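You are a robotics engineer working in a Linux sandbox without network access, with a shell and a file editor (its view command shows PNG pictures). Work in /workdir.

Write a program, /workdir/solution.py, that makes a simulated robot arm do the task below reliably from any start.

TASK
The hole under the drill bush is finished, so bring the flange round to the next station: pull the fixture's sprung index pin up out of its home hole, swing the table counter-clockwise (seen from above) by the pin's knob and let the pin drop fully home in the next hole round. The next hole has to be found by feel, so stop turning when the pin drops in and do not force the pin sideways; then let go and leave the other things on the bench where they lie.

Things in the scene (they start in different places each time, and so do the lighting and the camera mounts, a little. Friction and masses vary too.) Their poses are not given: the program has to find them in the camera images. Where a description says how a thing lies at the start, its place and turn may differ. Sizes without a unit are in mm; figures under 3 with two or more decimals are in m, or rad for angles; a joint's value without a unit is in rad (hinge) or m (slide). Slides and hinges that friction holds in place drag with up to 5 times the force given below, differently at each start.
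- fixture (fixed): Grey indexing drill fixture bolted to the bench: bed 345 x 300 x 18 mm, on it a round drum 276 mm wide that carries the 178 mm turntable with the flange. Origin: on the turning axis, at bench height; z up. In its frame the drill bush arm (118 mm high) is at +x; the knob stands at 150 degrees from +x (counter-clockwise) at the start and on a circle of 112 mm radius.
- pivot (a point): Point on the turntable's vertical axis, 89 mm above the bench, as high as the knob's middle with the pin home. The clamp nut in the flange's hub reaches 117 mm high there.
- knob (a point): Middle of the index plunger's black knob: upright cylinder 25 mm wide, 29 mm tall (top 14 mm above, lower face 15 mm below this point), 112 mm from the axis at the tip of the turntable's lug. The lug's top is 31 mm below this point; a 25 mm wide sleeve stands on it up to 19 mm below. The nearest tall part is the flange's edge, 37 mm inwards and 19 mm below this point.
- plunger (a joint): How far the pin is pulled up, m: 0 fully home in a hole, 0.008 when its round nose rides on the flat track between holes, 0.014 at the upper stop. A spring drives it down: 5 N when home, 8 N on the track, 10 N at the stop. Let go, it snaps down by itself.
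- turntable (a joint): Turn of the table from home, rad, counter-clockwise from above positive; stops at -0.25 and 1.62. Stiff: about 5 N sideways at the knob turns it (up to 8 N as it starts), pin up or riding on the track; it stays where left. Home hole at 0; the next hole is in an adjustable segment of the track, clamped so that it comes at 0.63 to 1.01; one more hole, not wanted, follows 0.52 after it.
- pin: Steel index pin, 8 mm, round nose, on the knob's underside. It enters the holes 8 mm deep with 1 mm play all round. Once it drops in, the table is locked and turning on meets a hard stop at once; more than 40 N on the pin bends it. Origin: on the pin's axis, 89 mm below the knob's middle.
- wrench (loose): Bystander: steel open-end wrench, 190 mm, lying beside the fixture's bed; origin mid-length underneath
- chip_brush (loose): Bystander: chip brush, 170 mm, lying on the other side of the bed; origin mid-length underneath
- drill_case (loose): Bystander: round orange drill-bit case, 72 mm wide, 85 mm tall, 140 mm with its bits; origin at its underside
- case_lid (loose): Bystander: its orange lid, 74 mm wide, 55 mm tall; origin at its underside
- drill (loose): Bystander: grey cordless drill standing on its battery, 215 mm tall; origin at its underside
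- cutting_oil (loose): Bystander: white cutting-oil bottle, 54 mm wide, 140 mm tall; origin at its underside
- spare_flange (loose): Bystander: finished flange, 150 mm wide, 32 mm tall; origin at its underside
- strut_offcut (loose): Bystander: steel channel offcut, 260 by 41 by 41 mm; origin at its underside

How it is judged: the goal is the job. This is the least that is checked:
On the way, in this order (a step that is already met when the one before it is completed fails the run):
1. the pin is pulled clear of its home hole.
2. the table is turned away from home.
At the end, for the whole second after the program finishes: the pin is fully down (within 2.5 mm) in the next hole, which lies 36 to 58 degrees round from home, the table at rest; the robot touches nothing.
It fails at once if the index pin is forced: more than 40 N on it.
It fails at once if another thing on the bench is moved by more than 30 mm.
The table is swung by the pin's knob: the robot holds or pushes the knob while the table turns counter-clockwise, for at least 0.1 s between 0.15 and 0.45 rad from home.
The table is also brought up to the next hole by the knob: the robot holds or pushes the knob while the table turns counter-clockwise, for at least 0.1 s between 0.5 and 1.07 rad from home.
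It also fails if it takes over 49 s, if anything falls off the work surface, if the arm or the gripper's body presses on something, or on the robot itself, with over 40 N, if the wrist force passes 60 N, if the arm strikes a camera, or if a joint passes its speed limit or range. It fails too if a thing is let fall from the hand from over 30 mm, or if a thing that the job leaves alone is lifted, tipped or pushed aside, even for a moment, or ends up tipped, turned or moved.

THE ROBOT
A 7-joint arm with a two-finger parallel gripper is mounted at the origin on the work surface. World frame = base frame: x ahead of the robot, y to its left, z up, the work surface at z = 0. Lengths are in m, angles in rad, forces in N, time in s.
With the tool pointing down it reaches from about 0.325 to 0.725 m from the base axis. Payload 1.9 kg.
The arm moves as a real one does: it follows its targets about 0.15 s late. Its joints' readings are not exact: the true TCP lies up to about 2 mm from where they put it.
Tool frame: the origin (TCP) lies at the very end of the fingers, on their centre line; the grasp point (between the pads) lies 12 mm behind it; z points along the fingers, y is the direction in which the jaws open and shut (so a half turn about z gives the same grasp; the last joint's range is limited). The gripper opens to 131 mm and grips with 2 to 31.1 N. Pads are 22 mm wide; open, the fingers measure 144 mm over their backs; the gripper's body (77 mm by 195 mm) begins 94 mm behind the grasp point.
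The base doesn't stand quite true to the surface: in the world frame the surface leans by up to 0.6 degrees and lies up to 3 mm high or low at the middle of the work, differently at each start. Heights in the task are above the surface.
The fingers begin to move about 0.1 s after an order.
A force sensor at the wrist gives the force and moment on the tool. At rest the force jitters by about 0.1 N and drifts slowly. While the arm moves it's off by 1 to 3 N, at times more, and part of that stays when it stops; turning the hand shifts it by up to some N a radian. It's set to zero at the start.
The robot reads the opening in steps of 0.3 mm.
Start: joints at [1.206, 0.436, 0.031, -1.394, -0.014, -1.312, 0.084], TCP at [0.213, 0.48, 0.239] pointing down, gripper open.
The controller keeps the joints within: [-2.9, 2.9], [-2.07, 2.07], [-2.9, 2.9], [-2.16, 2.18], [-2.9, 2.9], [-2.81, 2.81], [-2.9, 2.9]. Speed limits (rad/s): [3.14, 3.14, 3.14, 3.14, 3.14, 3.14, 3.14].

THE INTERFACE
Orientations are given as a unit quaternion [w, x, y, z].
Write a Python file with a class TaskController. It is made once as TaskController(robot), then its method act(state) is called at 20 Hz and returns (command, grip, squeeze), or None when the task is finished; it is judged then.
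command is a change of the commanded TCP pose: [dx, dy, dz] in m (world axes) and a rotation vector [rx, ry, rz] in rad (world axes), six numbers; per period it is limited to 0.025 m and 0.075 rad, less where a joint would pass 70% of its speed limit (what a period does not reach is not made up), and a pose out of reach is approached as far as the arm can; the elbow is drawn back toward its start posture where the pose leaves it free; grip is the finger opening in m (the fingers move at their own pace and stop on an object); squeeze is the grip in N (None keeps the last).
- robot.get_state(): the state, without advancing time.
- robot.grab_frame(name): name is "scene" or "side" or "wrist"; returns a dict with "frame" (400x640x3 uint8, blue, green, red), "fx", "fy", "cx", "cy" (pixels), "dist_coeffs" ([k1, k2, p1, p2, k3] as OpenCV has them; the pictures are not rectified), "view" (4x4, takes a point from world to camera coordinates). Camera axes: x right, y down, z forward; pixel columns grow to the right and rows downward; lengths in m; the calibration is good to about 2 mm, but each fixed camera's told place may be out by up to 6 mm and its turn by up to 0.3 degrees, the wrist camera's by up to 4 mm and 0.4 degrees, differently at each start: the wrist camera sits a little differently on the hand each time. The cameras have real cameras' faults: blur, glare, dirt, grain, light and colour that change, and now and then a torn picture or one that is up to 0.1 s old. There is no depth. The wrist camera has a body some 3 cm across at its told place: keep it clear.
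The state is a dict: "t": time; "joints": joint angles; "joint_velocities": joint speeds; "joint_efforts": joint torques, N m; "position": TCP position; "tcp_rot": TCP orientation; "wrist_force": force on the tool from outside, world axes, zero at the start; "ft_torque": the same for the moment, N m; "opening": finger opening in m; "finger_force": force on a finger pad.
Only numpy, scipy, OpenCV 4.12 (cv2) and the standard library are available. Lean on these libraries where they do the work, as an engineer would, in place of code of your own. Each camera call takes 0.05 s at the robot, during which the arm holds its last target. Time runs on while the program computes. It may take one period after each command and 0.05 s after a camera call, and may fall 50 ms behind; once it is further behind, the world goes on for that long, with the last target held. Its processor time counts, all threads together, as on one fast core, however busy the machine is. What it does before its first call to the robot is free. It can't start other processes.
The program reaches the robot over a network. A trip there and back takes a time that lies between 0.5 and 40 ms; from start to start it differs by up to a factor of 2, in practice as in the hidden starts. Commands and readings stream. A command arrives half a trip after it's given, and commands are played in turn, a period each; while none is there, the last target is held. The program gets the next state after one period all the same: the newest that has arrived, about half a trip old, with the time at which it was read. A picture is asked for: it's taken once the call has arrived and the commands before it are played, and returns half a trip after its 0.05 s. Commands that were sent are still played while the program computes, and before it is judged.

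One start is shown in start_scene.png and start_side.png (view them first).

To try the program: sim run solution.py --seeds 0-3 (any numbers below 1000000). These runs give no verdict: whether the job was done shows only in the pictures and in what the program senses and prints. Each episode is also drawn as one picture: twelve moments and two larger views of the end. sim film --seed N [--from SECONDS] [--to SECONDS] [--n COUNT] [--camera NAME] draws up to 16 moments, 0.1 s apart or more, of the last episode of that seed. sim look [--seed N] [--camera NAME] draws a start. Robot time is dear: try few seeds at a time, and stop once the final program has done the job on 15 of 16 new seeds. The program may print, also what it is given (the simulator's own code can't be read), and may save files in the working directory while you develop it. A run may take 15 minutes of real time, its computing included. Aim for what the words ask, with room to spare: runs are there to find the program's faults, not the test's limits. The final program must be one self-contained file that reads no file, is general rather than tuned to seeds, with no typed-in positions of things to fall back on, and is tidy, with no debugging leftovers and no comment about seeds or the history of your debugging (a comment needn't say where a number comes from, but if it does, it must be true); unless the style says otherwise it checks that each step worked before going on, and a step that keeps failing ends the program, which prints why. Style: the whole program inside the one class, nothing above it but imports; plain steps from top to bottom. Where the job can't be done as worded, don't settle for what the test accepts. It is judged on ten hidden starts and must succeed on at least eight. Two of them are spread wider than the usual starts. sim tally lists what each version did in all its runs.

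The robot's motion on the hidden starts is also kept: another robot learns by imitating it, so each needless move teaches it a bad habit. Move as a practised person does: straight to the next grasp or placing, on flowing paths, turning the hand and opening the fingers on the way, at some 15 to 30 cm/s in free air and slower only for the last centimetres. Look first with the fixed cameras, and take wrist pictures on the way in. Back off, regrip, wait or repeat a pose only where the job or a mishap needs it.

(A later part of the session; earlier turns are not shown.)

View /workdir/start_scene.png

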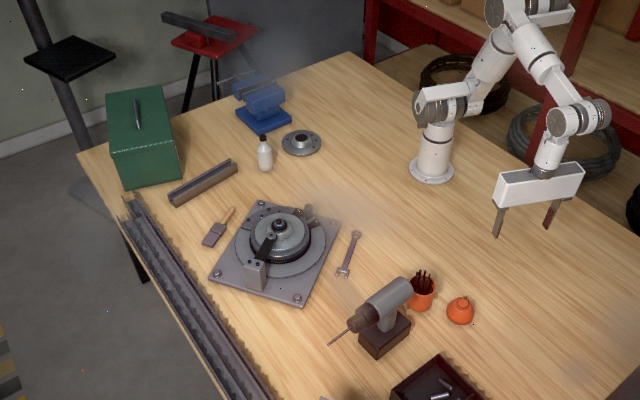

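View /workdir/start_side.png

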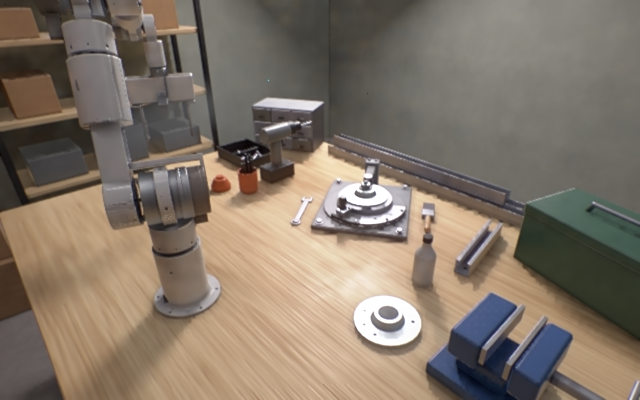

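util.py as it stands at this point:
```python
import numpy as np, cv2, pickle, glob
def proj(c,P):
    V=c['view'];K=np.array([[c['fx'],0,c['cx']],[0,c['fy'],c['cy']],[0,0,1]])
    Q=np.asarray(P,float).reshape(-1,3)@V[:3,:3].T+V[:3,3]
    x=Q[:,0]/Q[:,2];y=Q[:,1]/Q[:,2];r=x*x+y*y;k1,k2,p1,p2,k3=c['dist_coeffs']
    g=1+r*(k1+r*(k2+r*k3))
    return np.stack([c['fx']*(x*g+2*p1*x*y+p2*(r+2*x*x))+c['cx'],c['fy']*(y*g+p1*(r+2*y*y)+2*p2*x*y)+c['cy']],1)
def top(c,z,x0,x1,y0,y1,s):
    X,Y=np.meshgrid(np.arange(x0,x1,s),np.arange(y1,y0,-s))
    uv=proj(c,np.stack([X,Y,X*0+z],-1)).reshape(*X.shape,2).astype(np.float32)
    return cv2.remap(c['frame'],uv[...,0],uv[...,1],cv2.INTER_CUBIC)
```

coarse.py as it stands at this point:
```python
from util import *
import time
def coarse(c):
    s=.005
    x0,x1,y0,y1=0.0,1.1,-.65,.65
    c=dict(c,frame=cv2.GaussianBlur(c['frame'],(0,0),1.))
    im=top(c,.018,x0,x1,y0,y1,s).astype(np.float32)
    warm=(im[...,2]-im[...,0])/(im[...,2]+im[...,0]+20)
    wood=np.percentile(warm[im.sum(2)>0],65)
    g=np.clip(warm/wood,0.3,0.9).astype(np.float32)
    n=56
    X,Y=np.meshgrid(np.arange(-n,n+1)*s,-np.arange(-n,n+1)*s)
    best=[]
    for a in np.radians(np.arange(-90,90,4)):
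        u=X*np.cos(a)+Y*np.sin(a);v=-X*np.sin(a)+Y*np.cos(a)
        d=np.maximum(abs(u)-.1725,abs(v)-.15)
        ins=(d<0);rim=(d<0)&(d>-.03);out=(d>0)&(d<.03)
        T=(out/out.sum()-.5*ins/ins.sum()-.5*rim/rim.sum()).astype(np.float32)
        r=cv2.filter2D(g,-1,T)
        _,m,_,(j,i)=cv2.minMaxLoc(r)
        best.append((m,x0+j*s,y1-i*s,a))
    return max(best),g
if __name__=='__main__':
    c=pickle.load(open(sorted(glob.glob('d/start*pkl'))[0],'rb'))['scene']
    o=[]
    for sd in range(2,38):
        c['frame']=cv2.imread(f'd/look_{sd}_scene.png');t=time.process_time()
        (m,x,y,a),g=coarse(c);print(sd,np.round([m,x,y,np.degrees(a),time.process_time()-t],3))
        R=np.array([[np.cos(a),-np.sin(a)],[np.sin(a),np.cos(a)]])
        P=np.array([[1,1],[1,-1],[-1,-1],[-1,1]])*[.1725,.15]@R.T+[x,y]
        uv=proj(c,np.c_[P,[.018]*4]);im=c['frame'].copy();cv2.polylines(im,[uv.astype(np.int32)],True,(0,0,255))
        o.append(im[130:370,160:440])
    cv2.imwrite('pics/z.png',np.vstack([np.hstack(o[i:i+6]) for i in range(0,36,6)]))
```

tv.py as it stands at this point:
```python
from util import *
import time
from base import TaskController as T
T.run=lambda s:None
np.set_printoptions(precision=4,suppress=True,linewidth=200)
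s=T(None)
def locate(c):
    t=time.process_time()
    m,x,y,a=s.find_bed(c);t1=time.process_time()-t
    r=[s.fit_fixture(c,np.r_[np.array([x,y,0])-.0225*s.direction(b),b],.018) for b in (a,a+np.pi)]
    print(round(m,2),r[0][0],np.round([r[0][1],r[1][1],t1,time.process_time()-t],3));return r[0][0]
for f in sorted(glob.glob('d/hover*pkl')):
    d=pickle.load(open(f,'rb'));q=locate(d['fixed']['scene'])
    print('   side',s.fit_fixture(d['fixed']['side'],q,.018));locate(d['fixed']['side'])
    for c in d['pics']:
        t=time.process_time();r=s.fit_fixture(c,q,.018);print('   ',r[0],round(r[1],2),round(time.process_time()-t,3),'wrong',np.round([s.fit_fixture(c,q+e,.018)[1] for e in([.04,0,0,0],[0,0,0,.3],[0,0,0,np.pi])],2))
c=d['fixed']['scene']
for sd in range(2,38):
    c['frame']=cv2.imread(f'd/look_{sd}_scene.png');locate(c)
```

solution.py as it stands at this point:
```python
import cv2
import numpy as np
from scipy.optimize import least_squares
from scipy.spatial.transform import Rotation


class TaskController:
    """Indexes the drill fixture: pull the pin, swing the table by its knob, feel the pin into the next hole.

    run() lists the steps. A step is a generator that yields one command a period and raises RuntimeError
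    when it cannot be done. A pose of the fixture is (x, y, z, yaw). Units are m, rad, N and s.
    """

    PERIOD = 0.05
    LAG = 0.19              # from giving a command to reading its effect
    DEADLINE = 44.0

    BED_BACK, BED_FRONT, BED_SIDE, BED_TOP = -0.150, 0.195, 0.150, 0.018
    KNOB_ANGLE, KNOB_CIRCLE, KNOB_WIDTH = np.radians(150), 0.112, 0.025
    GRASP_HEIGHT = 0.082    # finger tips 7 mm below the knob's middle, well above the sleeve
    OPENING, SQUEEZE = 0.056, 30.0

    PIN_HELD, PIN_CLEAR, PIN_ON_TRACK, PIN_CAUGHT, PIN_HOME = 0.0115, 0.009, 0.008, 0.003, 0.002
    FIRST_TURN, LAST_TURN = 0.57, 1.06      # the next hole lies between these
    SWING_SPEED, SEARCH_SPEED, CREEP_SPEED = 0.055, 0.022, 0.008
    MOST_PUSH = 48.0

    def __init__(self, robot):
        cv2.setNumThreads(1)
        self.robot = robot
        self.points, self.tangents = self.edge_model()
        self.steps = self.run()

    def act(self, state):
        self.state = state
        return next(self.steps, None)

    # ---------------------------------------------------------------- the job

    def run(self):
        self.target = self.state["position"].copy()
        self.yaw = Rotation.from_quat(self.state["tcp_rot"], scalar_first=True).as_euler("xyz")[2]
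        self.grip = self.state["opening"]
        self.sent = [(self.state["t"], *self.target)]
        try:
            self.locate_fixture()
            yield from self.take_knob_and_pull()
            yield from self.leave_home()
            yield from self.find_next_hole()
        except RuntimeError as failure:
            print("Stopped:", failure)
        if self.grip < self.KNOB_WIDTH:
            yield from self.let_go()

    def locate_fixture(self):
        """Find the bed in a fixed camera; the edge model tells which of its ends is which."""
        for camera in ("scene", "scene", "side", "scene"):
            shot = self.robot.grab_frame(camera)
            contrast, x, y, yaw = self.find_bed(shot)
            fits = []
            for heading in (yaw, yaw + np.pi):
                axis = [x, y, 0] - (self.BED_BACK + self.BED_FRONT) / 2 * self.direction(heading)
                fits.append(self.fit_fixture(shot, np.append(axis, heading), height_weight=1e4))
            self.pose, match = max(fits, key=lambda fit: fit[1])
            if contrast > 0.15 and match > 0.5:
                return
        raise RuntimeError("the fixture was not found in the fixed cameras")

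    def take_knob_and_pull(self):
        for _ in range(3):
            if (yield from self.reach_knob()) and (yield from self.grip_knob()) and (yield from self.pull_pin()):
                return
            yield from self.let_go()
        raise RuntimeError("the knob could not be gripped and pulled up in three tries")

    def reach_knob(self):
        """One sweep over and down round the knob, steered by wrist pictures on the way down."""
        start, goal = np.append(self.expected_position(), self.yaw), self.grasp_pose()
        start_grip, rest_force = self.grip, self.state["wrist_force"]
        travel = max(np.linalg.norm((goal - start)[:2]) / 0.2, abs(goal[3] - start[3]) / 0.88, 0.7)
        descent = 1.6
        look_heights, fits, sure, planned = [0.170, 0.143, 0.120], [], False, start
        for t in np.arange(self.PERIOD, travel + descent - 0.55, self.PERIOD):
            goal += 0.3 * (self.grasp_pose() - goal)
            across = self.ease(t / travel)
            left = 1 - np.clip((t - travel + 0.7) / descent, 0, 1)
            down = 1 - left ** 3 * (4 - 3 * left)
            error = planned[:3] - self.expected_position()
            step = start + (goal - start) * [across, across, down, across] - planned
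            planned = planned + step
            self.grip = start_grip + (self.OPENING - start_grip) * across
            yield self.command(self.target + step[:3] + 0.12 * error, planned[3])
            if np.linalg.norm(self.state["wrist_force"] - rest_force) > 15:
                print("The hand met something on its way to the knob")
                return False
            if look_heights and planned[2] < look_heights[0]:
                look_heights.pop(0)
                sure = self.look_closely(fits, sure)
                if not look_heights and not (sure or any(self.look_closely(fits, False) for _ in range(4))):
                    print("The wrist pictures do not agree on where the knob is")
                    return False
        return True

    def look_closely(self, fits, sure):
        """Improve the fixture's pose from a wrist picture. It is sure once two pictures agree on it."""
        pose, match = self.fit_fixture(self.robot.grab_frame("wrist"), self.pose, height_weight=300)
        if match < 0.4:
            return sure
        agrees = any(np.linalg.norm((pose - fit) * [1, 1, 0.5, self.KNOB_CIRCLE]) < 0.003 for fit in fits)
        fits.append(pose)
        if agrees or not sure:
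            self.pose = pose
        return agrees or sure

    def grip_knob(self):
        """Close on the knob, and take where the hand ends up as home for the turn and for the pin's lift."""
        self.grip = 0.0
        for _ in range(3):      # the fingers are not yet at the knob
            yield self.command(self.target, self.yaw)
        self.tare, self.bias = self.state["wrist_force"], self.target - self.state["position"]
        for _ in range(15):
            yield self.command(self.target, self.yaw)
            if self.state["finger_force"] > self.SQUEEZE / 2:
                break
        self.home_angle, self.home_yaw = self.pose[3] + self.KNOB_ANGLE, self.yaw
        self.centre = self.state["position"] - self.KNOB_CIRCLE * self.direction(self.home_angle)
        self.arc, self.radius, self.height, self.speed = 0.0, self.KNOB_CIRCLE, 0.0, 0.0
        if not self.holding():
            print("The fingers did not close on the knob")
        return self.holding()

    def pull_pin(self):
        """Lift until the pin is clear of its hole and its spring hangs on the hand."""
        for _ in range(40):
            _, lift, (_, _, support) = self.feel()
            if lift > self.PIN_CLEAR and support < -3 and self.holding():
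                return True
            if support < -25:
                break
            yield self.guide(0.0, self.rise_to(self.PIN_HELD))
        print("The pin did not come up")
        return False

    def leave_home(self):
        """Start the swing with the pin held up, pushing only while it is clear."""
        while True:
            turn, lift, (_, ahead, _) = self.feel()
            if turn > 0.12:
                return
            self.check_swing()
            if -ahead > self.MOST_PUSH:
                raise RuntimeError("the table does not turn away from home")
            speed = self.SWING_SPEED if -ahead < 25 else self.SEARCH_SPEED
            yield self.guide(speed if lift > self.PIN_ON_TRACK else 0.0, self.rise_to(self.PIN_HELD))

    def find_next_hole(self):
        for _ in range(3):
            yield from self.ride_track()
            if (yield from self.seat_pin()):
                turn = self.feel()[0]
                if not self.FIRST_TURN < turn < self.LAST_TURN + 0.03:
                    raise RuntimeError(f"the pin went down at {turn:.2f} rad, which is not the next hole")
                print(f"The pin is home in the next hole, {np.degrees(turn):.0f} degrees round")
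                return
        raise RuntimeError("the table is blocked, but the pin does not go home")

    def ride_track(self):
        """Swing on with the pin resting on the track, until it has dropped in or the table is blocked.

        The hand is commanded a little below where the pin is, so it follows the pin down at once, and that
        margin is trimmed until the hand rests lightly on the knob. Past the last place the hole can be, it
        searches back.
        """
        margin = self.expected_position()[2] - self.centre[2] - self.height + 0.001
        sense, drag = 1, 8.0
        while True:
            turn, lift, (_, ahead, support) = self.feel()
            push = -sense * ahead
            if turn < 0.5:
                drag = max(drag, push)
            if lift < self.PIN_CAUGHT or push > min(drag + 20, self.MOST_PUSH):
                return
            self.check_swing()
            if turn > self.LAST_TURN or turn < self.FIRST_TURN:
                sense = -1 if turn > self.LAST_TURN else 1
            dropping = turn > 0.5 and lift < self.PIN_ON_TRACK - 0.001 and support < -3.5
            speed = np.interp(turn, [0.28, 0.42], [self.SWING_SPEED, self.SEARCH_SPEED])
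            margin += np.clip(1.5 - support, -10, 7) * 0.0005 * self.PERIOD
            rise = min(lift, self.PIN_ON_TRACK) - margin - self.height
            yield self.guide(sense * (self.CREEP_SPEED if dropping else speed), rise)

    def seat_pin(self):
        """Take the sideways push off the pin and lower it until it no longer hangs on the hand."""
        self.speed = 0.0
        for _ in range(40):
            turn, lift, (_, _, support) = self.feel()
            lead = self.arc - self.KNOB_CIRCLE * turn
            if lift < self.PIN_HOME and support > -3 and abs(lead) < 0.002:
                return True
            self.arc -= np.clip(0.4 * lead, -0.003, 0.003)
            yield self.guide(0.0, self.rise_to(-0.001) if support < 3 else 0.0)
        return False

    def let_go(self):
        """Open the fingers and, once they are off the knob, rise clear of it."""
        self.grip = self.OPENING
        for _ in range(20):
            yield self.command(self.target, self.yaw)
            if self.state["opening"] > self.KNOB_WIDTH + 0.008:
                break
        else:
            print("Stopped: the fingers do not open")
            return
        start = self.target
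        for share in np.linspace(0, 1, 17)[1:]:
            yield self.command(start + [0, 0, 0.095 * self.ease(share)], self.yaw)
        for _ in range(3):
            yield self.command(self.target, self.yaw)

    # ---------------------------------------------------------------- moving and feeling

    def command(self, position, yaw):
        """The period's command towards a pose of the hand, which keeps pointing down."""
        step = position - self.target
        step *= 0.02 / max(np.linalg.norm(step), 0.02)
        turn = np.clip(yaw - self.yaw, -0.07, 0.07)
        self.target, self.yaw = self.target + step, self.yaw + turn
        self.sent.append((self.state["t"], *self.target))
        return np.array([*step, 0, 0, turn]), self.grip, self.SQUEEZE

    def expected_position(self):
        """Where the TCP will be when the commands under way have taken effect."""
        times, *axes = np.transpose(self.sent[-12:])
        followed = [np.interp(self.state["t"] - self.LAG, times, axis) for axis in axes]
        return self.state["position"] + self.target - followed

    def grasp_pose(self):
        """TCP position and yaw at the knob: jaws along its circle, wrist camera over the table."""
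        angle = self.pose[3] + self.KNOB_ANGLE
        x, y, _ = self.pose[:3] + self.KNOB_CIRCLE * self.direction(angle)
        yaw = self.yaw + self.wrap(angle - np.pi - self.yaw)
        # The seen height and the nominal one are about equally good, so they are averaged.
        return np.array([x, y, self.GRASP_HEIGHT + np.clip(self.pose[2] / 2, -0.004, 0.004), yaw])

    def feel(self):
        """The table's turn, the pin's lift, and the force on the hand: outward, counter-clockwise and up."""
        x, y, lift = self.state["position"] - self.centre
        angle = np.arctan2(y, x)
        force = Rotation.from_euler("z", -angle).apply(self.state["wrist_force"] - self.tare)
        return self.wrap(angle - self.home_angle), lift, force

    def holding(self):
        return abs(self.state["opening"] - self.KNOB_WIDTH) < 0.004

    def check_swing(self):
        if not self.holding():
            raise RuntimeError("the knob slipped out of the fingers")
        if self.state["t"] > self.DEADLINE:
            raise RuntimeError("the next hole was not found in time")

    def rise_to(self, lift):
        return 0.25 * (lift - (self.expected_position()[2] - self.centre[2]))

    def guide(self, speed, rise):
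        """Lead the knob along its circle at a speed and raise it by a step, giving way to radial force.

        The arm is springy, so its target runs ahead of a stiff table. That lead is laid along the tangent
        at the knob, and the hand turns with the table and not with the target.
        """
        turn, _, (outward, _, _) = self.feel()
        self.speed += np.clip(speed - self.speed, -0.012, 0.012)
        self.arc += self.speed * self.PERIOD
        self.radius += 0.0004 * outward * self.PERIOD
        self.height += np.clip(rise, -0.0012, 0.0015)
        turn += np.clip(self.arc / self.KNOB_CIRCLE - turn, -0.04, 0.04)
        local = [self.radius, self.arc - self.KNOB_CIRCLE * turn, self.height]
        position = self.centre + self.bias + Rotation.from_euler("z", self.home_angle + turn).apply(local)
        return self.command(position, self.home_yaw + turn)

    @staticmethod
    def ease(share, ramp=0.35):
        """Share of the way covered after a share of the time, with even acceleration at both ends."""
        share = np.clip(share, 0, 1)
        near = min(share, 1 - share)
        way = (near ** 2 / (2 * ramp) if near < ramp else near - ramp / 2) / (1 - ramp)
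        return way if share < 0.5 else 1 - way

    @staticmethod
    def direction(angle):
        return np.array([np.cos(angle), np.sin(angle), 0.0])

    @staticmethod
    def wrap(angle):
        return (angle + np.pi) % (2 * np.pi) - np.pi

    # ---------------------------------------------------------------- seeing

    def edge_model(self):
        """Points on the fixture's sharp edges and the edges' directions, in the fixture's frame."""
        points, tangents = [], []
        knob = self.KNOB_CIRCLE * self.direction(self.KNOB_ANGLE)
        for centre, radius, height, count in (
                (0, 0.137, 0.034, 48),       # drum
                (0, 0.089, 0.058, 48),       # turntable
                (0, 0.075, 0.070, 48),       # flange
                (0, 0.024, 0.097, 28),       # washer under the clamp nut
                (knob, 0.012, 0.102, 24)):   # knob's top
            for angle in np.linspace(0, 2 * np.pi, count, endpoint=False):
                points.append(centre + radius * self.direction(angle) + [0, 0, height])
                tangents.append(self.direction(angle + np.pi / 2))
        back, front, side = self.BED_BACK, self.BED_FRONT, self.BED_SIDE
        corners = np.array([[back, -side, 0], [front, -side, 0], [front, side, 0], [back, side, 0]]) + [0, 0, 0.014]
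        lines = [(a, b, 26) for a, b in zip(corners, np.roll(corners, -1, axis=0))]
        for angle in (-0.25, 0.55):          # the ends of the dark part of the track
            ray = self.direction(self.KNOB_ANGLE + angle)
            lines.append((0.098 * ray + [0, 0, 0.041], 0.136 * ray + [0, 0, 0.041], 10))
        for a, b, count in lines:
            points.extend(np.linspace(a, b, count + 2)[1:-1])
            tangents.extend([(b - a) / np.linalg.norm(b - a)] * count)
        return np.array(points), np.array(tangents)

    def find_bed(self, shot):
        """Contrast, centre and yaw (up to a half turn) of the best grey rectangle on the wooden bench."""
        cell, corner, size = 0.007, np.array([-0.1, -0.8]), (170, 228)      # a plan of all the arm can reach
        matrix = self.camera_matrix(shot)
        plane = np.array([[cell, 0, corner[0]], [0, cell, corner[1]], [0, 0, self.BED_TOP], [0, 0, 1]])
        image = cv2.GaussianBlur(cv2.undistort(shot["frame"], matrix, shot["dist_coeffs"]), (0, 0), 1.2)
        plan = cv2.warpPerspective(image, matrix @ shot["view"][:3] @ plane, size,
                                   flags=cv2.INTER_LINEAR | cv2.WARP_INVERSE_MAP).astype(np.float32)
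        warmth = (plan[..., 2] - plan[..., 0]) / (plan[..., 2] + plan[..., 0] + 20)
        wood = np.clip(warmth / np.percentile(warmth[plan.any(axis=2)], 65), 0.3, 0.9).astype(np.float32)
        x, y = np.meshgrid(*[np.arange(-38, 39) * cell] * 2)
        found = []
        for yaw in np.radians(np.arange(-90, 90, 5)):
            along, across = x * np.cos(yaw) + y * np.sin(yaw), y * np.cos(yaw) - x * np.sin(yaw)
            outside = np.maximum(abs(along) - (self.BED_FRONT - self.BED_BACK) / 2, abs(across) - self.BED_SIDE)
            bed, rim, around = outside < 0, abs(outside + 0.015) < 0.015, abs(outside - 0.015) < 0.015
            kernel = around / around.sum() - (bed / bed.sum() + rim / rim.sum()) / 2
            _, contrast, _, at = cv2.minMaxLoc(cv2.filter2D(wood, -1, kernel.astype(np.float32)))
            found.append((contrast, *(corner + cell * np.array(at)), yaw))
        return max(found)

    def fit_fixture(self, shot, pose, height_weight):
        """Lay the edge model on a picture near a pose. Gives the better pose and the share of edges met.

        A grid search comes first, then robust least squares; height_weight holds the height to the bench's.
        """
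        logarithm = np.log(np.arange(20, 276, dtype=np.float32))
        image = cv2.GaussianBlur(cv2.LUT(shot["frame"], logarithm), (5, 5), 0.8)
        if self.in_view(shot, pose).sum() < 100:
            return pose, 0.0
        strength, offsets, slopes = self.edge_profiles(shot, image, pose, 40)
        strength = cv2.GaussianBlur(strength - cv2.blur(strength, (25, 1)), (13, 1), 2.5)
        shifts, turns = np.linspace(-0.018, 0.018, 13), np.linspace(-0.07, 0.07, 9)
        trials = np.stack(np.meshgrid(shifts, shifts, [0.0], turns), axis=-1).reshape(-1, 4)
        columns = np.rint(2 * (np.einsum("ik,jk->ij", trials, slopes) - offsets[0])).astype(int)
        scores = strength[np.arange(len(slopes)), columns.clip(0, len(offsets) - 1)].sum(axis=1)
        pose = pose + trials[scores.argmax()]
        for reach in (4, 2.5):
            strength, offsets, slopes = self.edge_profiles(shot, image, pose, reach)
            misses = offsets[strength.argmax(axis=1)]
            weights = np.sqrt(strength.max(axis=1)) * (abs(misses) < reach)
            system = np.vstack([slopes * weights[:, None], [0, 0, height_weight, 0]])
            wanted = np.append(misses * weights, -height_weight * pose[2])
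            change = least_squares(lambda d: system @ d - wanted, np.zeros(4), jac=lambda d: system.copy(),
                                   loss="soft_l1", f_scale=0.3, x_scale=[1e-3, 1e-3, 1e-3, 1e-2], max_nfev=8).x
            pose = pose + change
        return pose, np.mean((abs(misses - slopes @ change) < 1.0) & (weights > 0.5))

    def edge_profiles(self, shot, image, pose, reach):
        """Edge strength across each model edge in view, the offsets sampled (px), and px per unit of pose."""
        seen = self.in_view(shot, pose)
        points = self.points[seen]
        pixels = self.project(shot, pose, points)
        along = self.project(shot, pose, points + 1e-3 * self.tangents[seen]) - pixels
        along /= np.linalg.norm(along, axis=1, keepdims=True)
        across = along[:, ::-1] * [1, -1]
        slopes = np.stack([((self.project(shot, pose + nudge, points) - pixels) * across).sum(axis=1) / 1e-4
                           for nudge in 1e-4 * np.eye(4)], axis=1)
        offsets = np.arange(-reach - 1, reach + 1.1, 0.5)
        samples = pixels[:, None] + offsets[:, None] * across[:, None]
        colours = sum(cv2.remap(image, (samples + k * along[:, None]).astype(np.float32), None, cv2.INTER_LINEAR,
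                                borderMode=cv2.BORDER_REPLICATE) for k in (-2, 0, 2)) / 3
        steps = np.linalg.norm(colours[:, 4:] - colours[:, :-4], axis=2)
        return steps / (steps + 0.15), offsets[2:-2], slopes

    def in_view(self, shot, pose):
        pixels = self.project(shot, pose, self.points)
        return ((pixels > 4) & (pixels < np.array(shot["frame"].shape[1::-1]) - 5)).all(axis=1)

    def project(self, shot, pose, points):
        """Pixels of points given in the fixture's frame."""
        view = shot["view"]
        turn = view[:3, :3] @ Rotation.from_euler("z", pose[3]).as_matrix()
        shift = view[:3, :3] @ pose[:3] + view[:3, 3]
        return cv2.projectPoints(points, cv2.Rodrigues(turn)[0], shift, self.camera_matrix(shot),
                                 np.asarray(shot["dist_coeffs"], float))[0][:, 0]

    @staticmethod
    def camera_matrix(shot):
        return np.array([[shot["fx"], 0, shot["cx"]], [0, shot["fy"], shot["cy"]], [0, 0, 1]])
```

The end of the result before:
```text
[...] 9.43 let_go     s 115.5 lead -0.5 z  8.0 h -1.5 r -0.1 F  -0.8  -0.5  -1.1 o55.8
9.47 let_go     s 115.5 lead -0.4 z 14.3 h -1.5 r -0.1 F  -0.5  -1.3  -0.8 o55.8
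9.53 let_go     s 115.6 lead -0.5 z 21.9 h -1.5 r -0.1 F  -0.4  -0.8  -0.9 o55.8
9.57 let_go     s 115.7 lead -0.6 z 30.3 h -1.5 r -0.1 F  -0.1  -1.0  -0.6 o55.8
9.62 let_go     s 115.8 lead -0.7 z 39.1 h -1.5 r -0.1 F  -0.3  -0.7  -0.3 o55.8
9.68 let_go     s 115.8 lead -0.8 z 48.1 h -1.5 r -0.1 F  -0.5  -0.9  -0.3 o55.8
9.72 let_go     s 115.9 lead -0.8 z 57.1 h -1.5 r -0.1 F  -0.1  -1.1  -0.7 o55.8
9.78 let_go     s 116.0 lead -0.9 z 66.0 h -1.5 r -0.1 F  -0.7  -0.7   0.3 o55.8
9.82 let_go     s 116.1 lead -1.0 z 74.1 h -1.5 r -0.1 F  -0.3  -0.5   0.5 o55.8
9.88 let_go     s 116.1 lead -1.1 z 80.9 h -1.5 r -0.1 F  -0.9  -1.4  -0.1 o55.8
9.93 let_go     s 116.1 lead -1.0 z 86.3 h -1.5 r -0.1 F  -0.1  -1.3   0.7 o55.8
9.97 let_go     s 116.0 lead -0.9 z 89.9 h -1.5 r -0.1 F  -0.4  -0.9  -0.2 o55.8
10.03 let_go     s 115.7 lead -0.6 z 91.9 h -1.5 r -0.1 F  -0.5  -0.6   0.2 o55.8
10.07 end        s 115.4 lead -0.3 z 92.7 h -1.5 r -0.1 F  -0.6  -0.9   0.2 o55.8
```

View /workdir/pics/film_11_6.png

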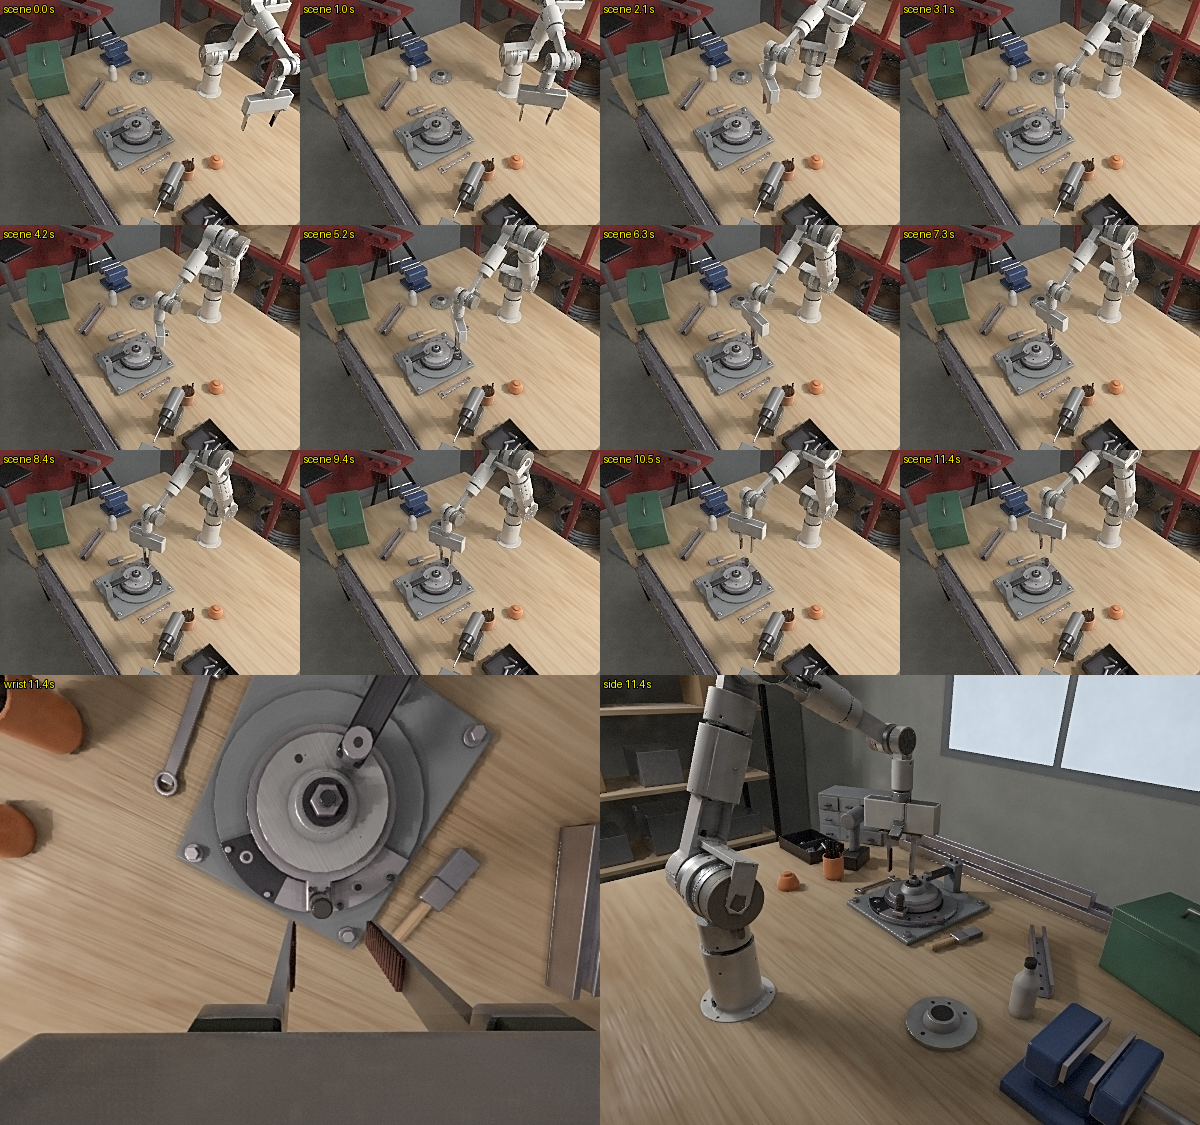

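```bash
cd /workdir; python3 - <<'E'
s=open('solution.py').read()
def rep(a,b):
    global s
    assert s.count(a)==1,a
    s=s.replace(a,b)
rep("""        return next(self.steps, None)
""","""        try:
            return next(self.steps, None)
        except RuntimeError as failure:
            print("Stopped:", failure)
            return None
""")
rep("""        except RuntimeError as failure:
            print("Stopped:", failure)
        if self.grip < self.KNOB_WIDTH:
            yield from self.let_go()
""","""            yield from self.let_go()
        except RuntimeError:
            if self.grip < self.KNOB_WIDTH:     # never end with the hand straining at the knob
                yield from self.seat_pin()
                yield from self.let_go()
            raise
""")
rep("""        for camera in ("scene", "scene", "side", "scene"):
            shot = self.robot.grab_frame(camera)
            contrast, x, y, yaw = self.find_bed(shot)
            fits = []
""","""        fits = []
        for camera in ("scene", "side", "scene"):
            shot = self.robot.grab_frame(camera)
            x, y, yaw = self.find_bed(shot)
""")
rep("""            if contrast > 0.15 and match > 0.5:
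                return
        raise RuntimeError("the fixture was not found in the fixed cameras")
""","""            if match > 0.53:
                break
        if match < 0.38:
            raise RuntimeError("the fixture was not found in the fixed cameras")
""")
rep('"""Contrast, centre and yaw','"""Centre and yaw')
rep("return max(found)","return max(found)[1:]")
rep("if match < 0.4:","if match < 0.35:")
rep("rest_force) > 15","rest_force) > 18")
rep("""            turn, lift, (_, ahead, _) = self.feel()
            if turn > 0.12:
                return
            self.check_swing()
            if -ahead > self.MOST_PUSH:
                raise RuntimeError("the table does not turn away from home")
            speed = self.SWING_SPEED if -ahead < 25 else self.SEARCH_SPEED
            yield self.guide(speed if lift > self.PIN_ON_TRACK else 0.0, self.rise_to(self.PIN_HELD))
""","""            turn, lift, (_, ahead, _) = self.feel()
            if turn > 0.12:
                return
            self.check_swing(abs(ahead))
            speed = self.pace(turn, abs(ahead)) if lift > self.PIN_ON_TRACK else 0.0
            yield self.guide(speed, self.rise_to(self.PIN_HELD))
""")
rep("""        raise RuntimeError("the table is blocked, but the pin does not go home")""","""        raise RuntimeError("the pin drops in but does not go fully home")""")
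rep("until it has dropped in or the table is blocked.","until it is well into a hole or meets the hole's wall.")
rep("""        sense, drag = 1, 8.0
""","""        sense, drag = 1, max(8.0, abs(self.feel()[2][1]))
""")
rep("""            push = -sense * ahead
            if turn < 0.5:
                drag = max(drag, push)
            if lift < self.PIN_CAUGHT or push > min(drag + 20, self.MOST_PUSH):
                self.free_push = drag
                return
            self.check_swing()
""" if 'free_push' in s else """            push = -sense * ahead
            if turn < 0.5:
                drag = max(drag, push)
            if lift < self.PIN_CAUGHT or push > min(drag + 20, self.MOST_PUSH):
                return
            self.check_swing()
""","""            push = abs(ahead)
            if lift > self.PIN_SUNK:
                drag += 0.1 * (push - drag)
            elif lift < self.PIN_CAUGHT or push > drag + 10:
                return
            self.check_swing(push)
""")
rep("""            speed = np.interp(turn, [0.28, 0.42], [self.SWING_SPEED, self.SEARCH_SPEED])
""","""            speed = self.CREEP_SPEED if dropping else self.pace(turn, push)
""")
rep("sense * (self.CREEP_SPEED if dropping else speed)","sense * speed")
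rep("    PIN_HELD, PIN_CLEAR, PIN_ON_TRACK, PIN_CAUGHT, PIN_HOME = 0.0115, 0.009, 0.008, 0.003, 0.002\n",
"    PIN_HELD, PIN_CLEAR, PIN_ON_TRACK = 0.0115, 0.009, 0.008        # lifts of the pin above home\n    PIN_SUNK, PIN_CAUGHT, PIN_HOME = 0.0055, 0.003, 0.002\n")
rep("self.rise_to(-0.001)","self.rise_to(-0.0015)")
rep("""            print("Stopped: the fingers do not open")
            return
""","""            raise RuntimeError("the fingers do not open")
""")
rep("np.linspace(0, 1, 17)[1:]","np.linspace(0, 1, 14)[1:]")
rep("0.095 * self.ease","0.07 * self.ease")
rep("""    def check_swing(self):
        if not self.holding():
            raise RuntimeError("the knob slipped out of the fingers")
""","""    def check_swing(self, push):
        if not self.holding():
            raise RuntimeError("the knob slipped out of the fingers")
        if push > self.MOST_PUSH:
            raise RuntimeError("the table does not turn")
""")
rep("""    def rise_to(self, lift):
""","""    def pace(self, turn, push):
        \"\"\"Brisk away from home; slow where the hole can be, and where the table pushes back hard.\"\"\"
        speeds = [self.SWING_SPEED, self.SEARCH_SPEED]
        return min(np.interp(turn, [0.28, 0.42], speeds), np.interp(push, [18, 28], speeds))

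    def rise_to(self, lift):
""")
open('solution.py','w').write(s)
E
cat solution.py tail.py > dev.py
for s in $(seq 38 137); do p=$(sim look --seed $s --camera scene | awk '{print $2}'); mv $p d/look_${s}_scene.png; done
cat > tv.py <<'E'
from util import *
from solution import TaskController as T
s=T(None);c=pickle.load(open(sorted(glob.glob('d/start*pkl'))[0],'rb'))['scene'];R=[]
for sd in range(2,138):
    c['frame']=cv2.imread(f'd/look_{sd}_scene.png');x,y,a=s.find_bed(c)
    r=[s.fit_fixture(c,np.r_[np.array([x,y,0])-.0225*s.direction(b),b],1e4) for b in (a,a+np.pi)]
    im=c['frame'].copy()
    for u in s.project(c,r[0][0],s.points): cv2.circle(im,tuple(np.rint(u).astype(int)),0,(0,0,255),-1)
    R.append((r[0][1],r[1][1],sd,*r[0][0],cv2.resize(im[130:370,160:440],None,fx=1.5,fy=1.5)))
R.sort(key=lambda r:r[0]-r[1])
for r in R[:12]:print(np.round(r[:-1],2))
A=np.array([r[:-1] for r in R]);print(A.min(0).round(2),A.max(0).round(2))
o=[r[-1] for r in R[:12]]
cv2.imwrite('pics/z.png',np.vstack([np.hstack(o[i:i+4]) for i in range(0,12,4)]))
E
python3 tv.py
```

View /workdir/pics/z.png

```text
[ 0.36  0.4  33.    0.56  0.16 -0.    0.05]
[ 3.8e-01  3.3e-01  8.1e+01  6.1e-01 -4.0e-02 -0.0e+00  1.9e-01]
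[ 4.1e-01  3.5e-01  1.0e+02  6.9e-01  1.2e-01 -0.0e+00 -9.0e-02]
[ 4.00e-01  3.40e-01  1.36e+02  5.50e-01 -5.00e-02 -0.00e+00  7.00e-02]
[ 0.47  0.41 55.    0.62  0.1  -0.    0.12]
[ 4.1e-01  3.4e-01  8.6e+01  6.3e-01  1.0e-01 -0.0e+00  7.0e-02]
[ 4.00e-01  3.30e-01  1.14e+02  5.50e-01  1.00e-02 -0.00e+00  1.40e-01]
[ 0.45  0.38 52.    0.65  0.08 -0.   -0.46]
[ 4.2e-01  3.4e-01  5.7e+01  5.8e-01 -1.0e-02 -0.0e+00 -1.6e-01]
[ 0.48  0.4  61.    0.62  0.12 -0.    0.49]
[ 4.50e-01  3.70e-01  1.33e+02  6.10e-01  8.00e-02 -0.00e+00 -2.00e-02]
[ 4.4e-01  3.6e-01  4.8e+01  5.5e-01  3.0e-02 -0.0e+00 -2.5e-01]
[ 0.36  0.25  2.    0.51 -0.13 -0.   -0.85] [  0.72   0.44 137.     0.71   0.2    0.     0.93]
```

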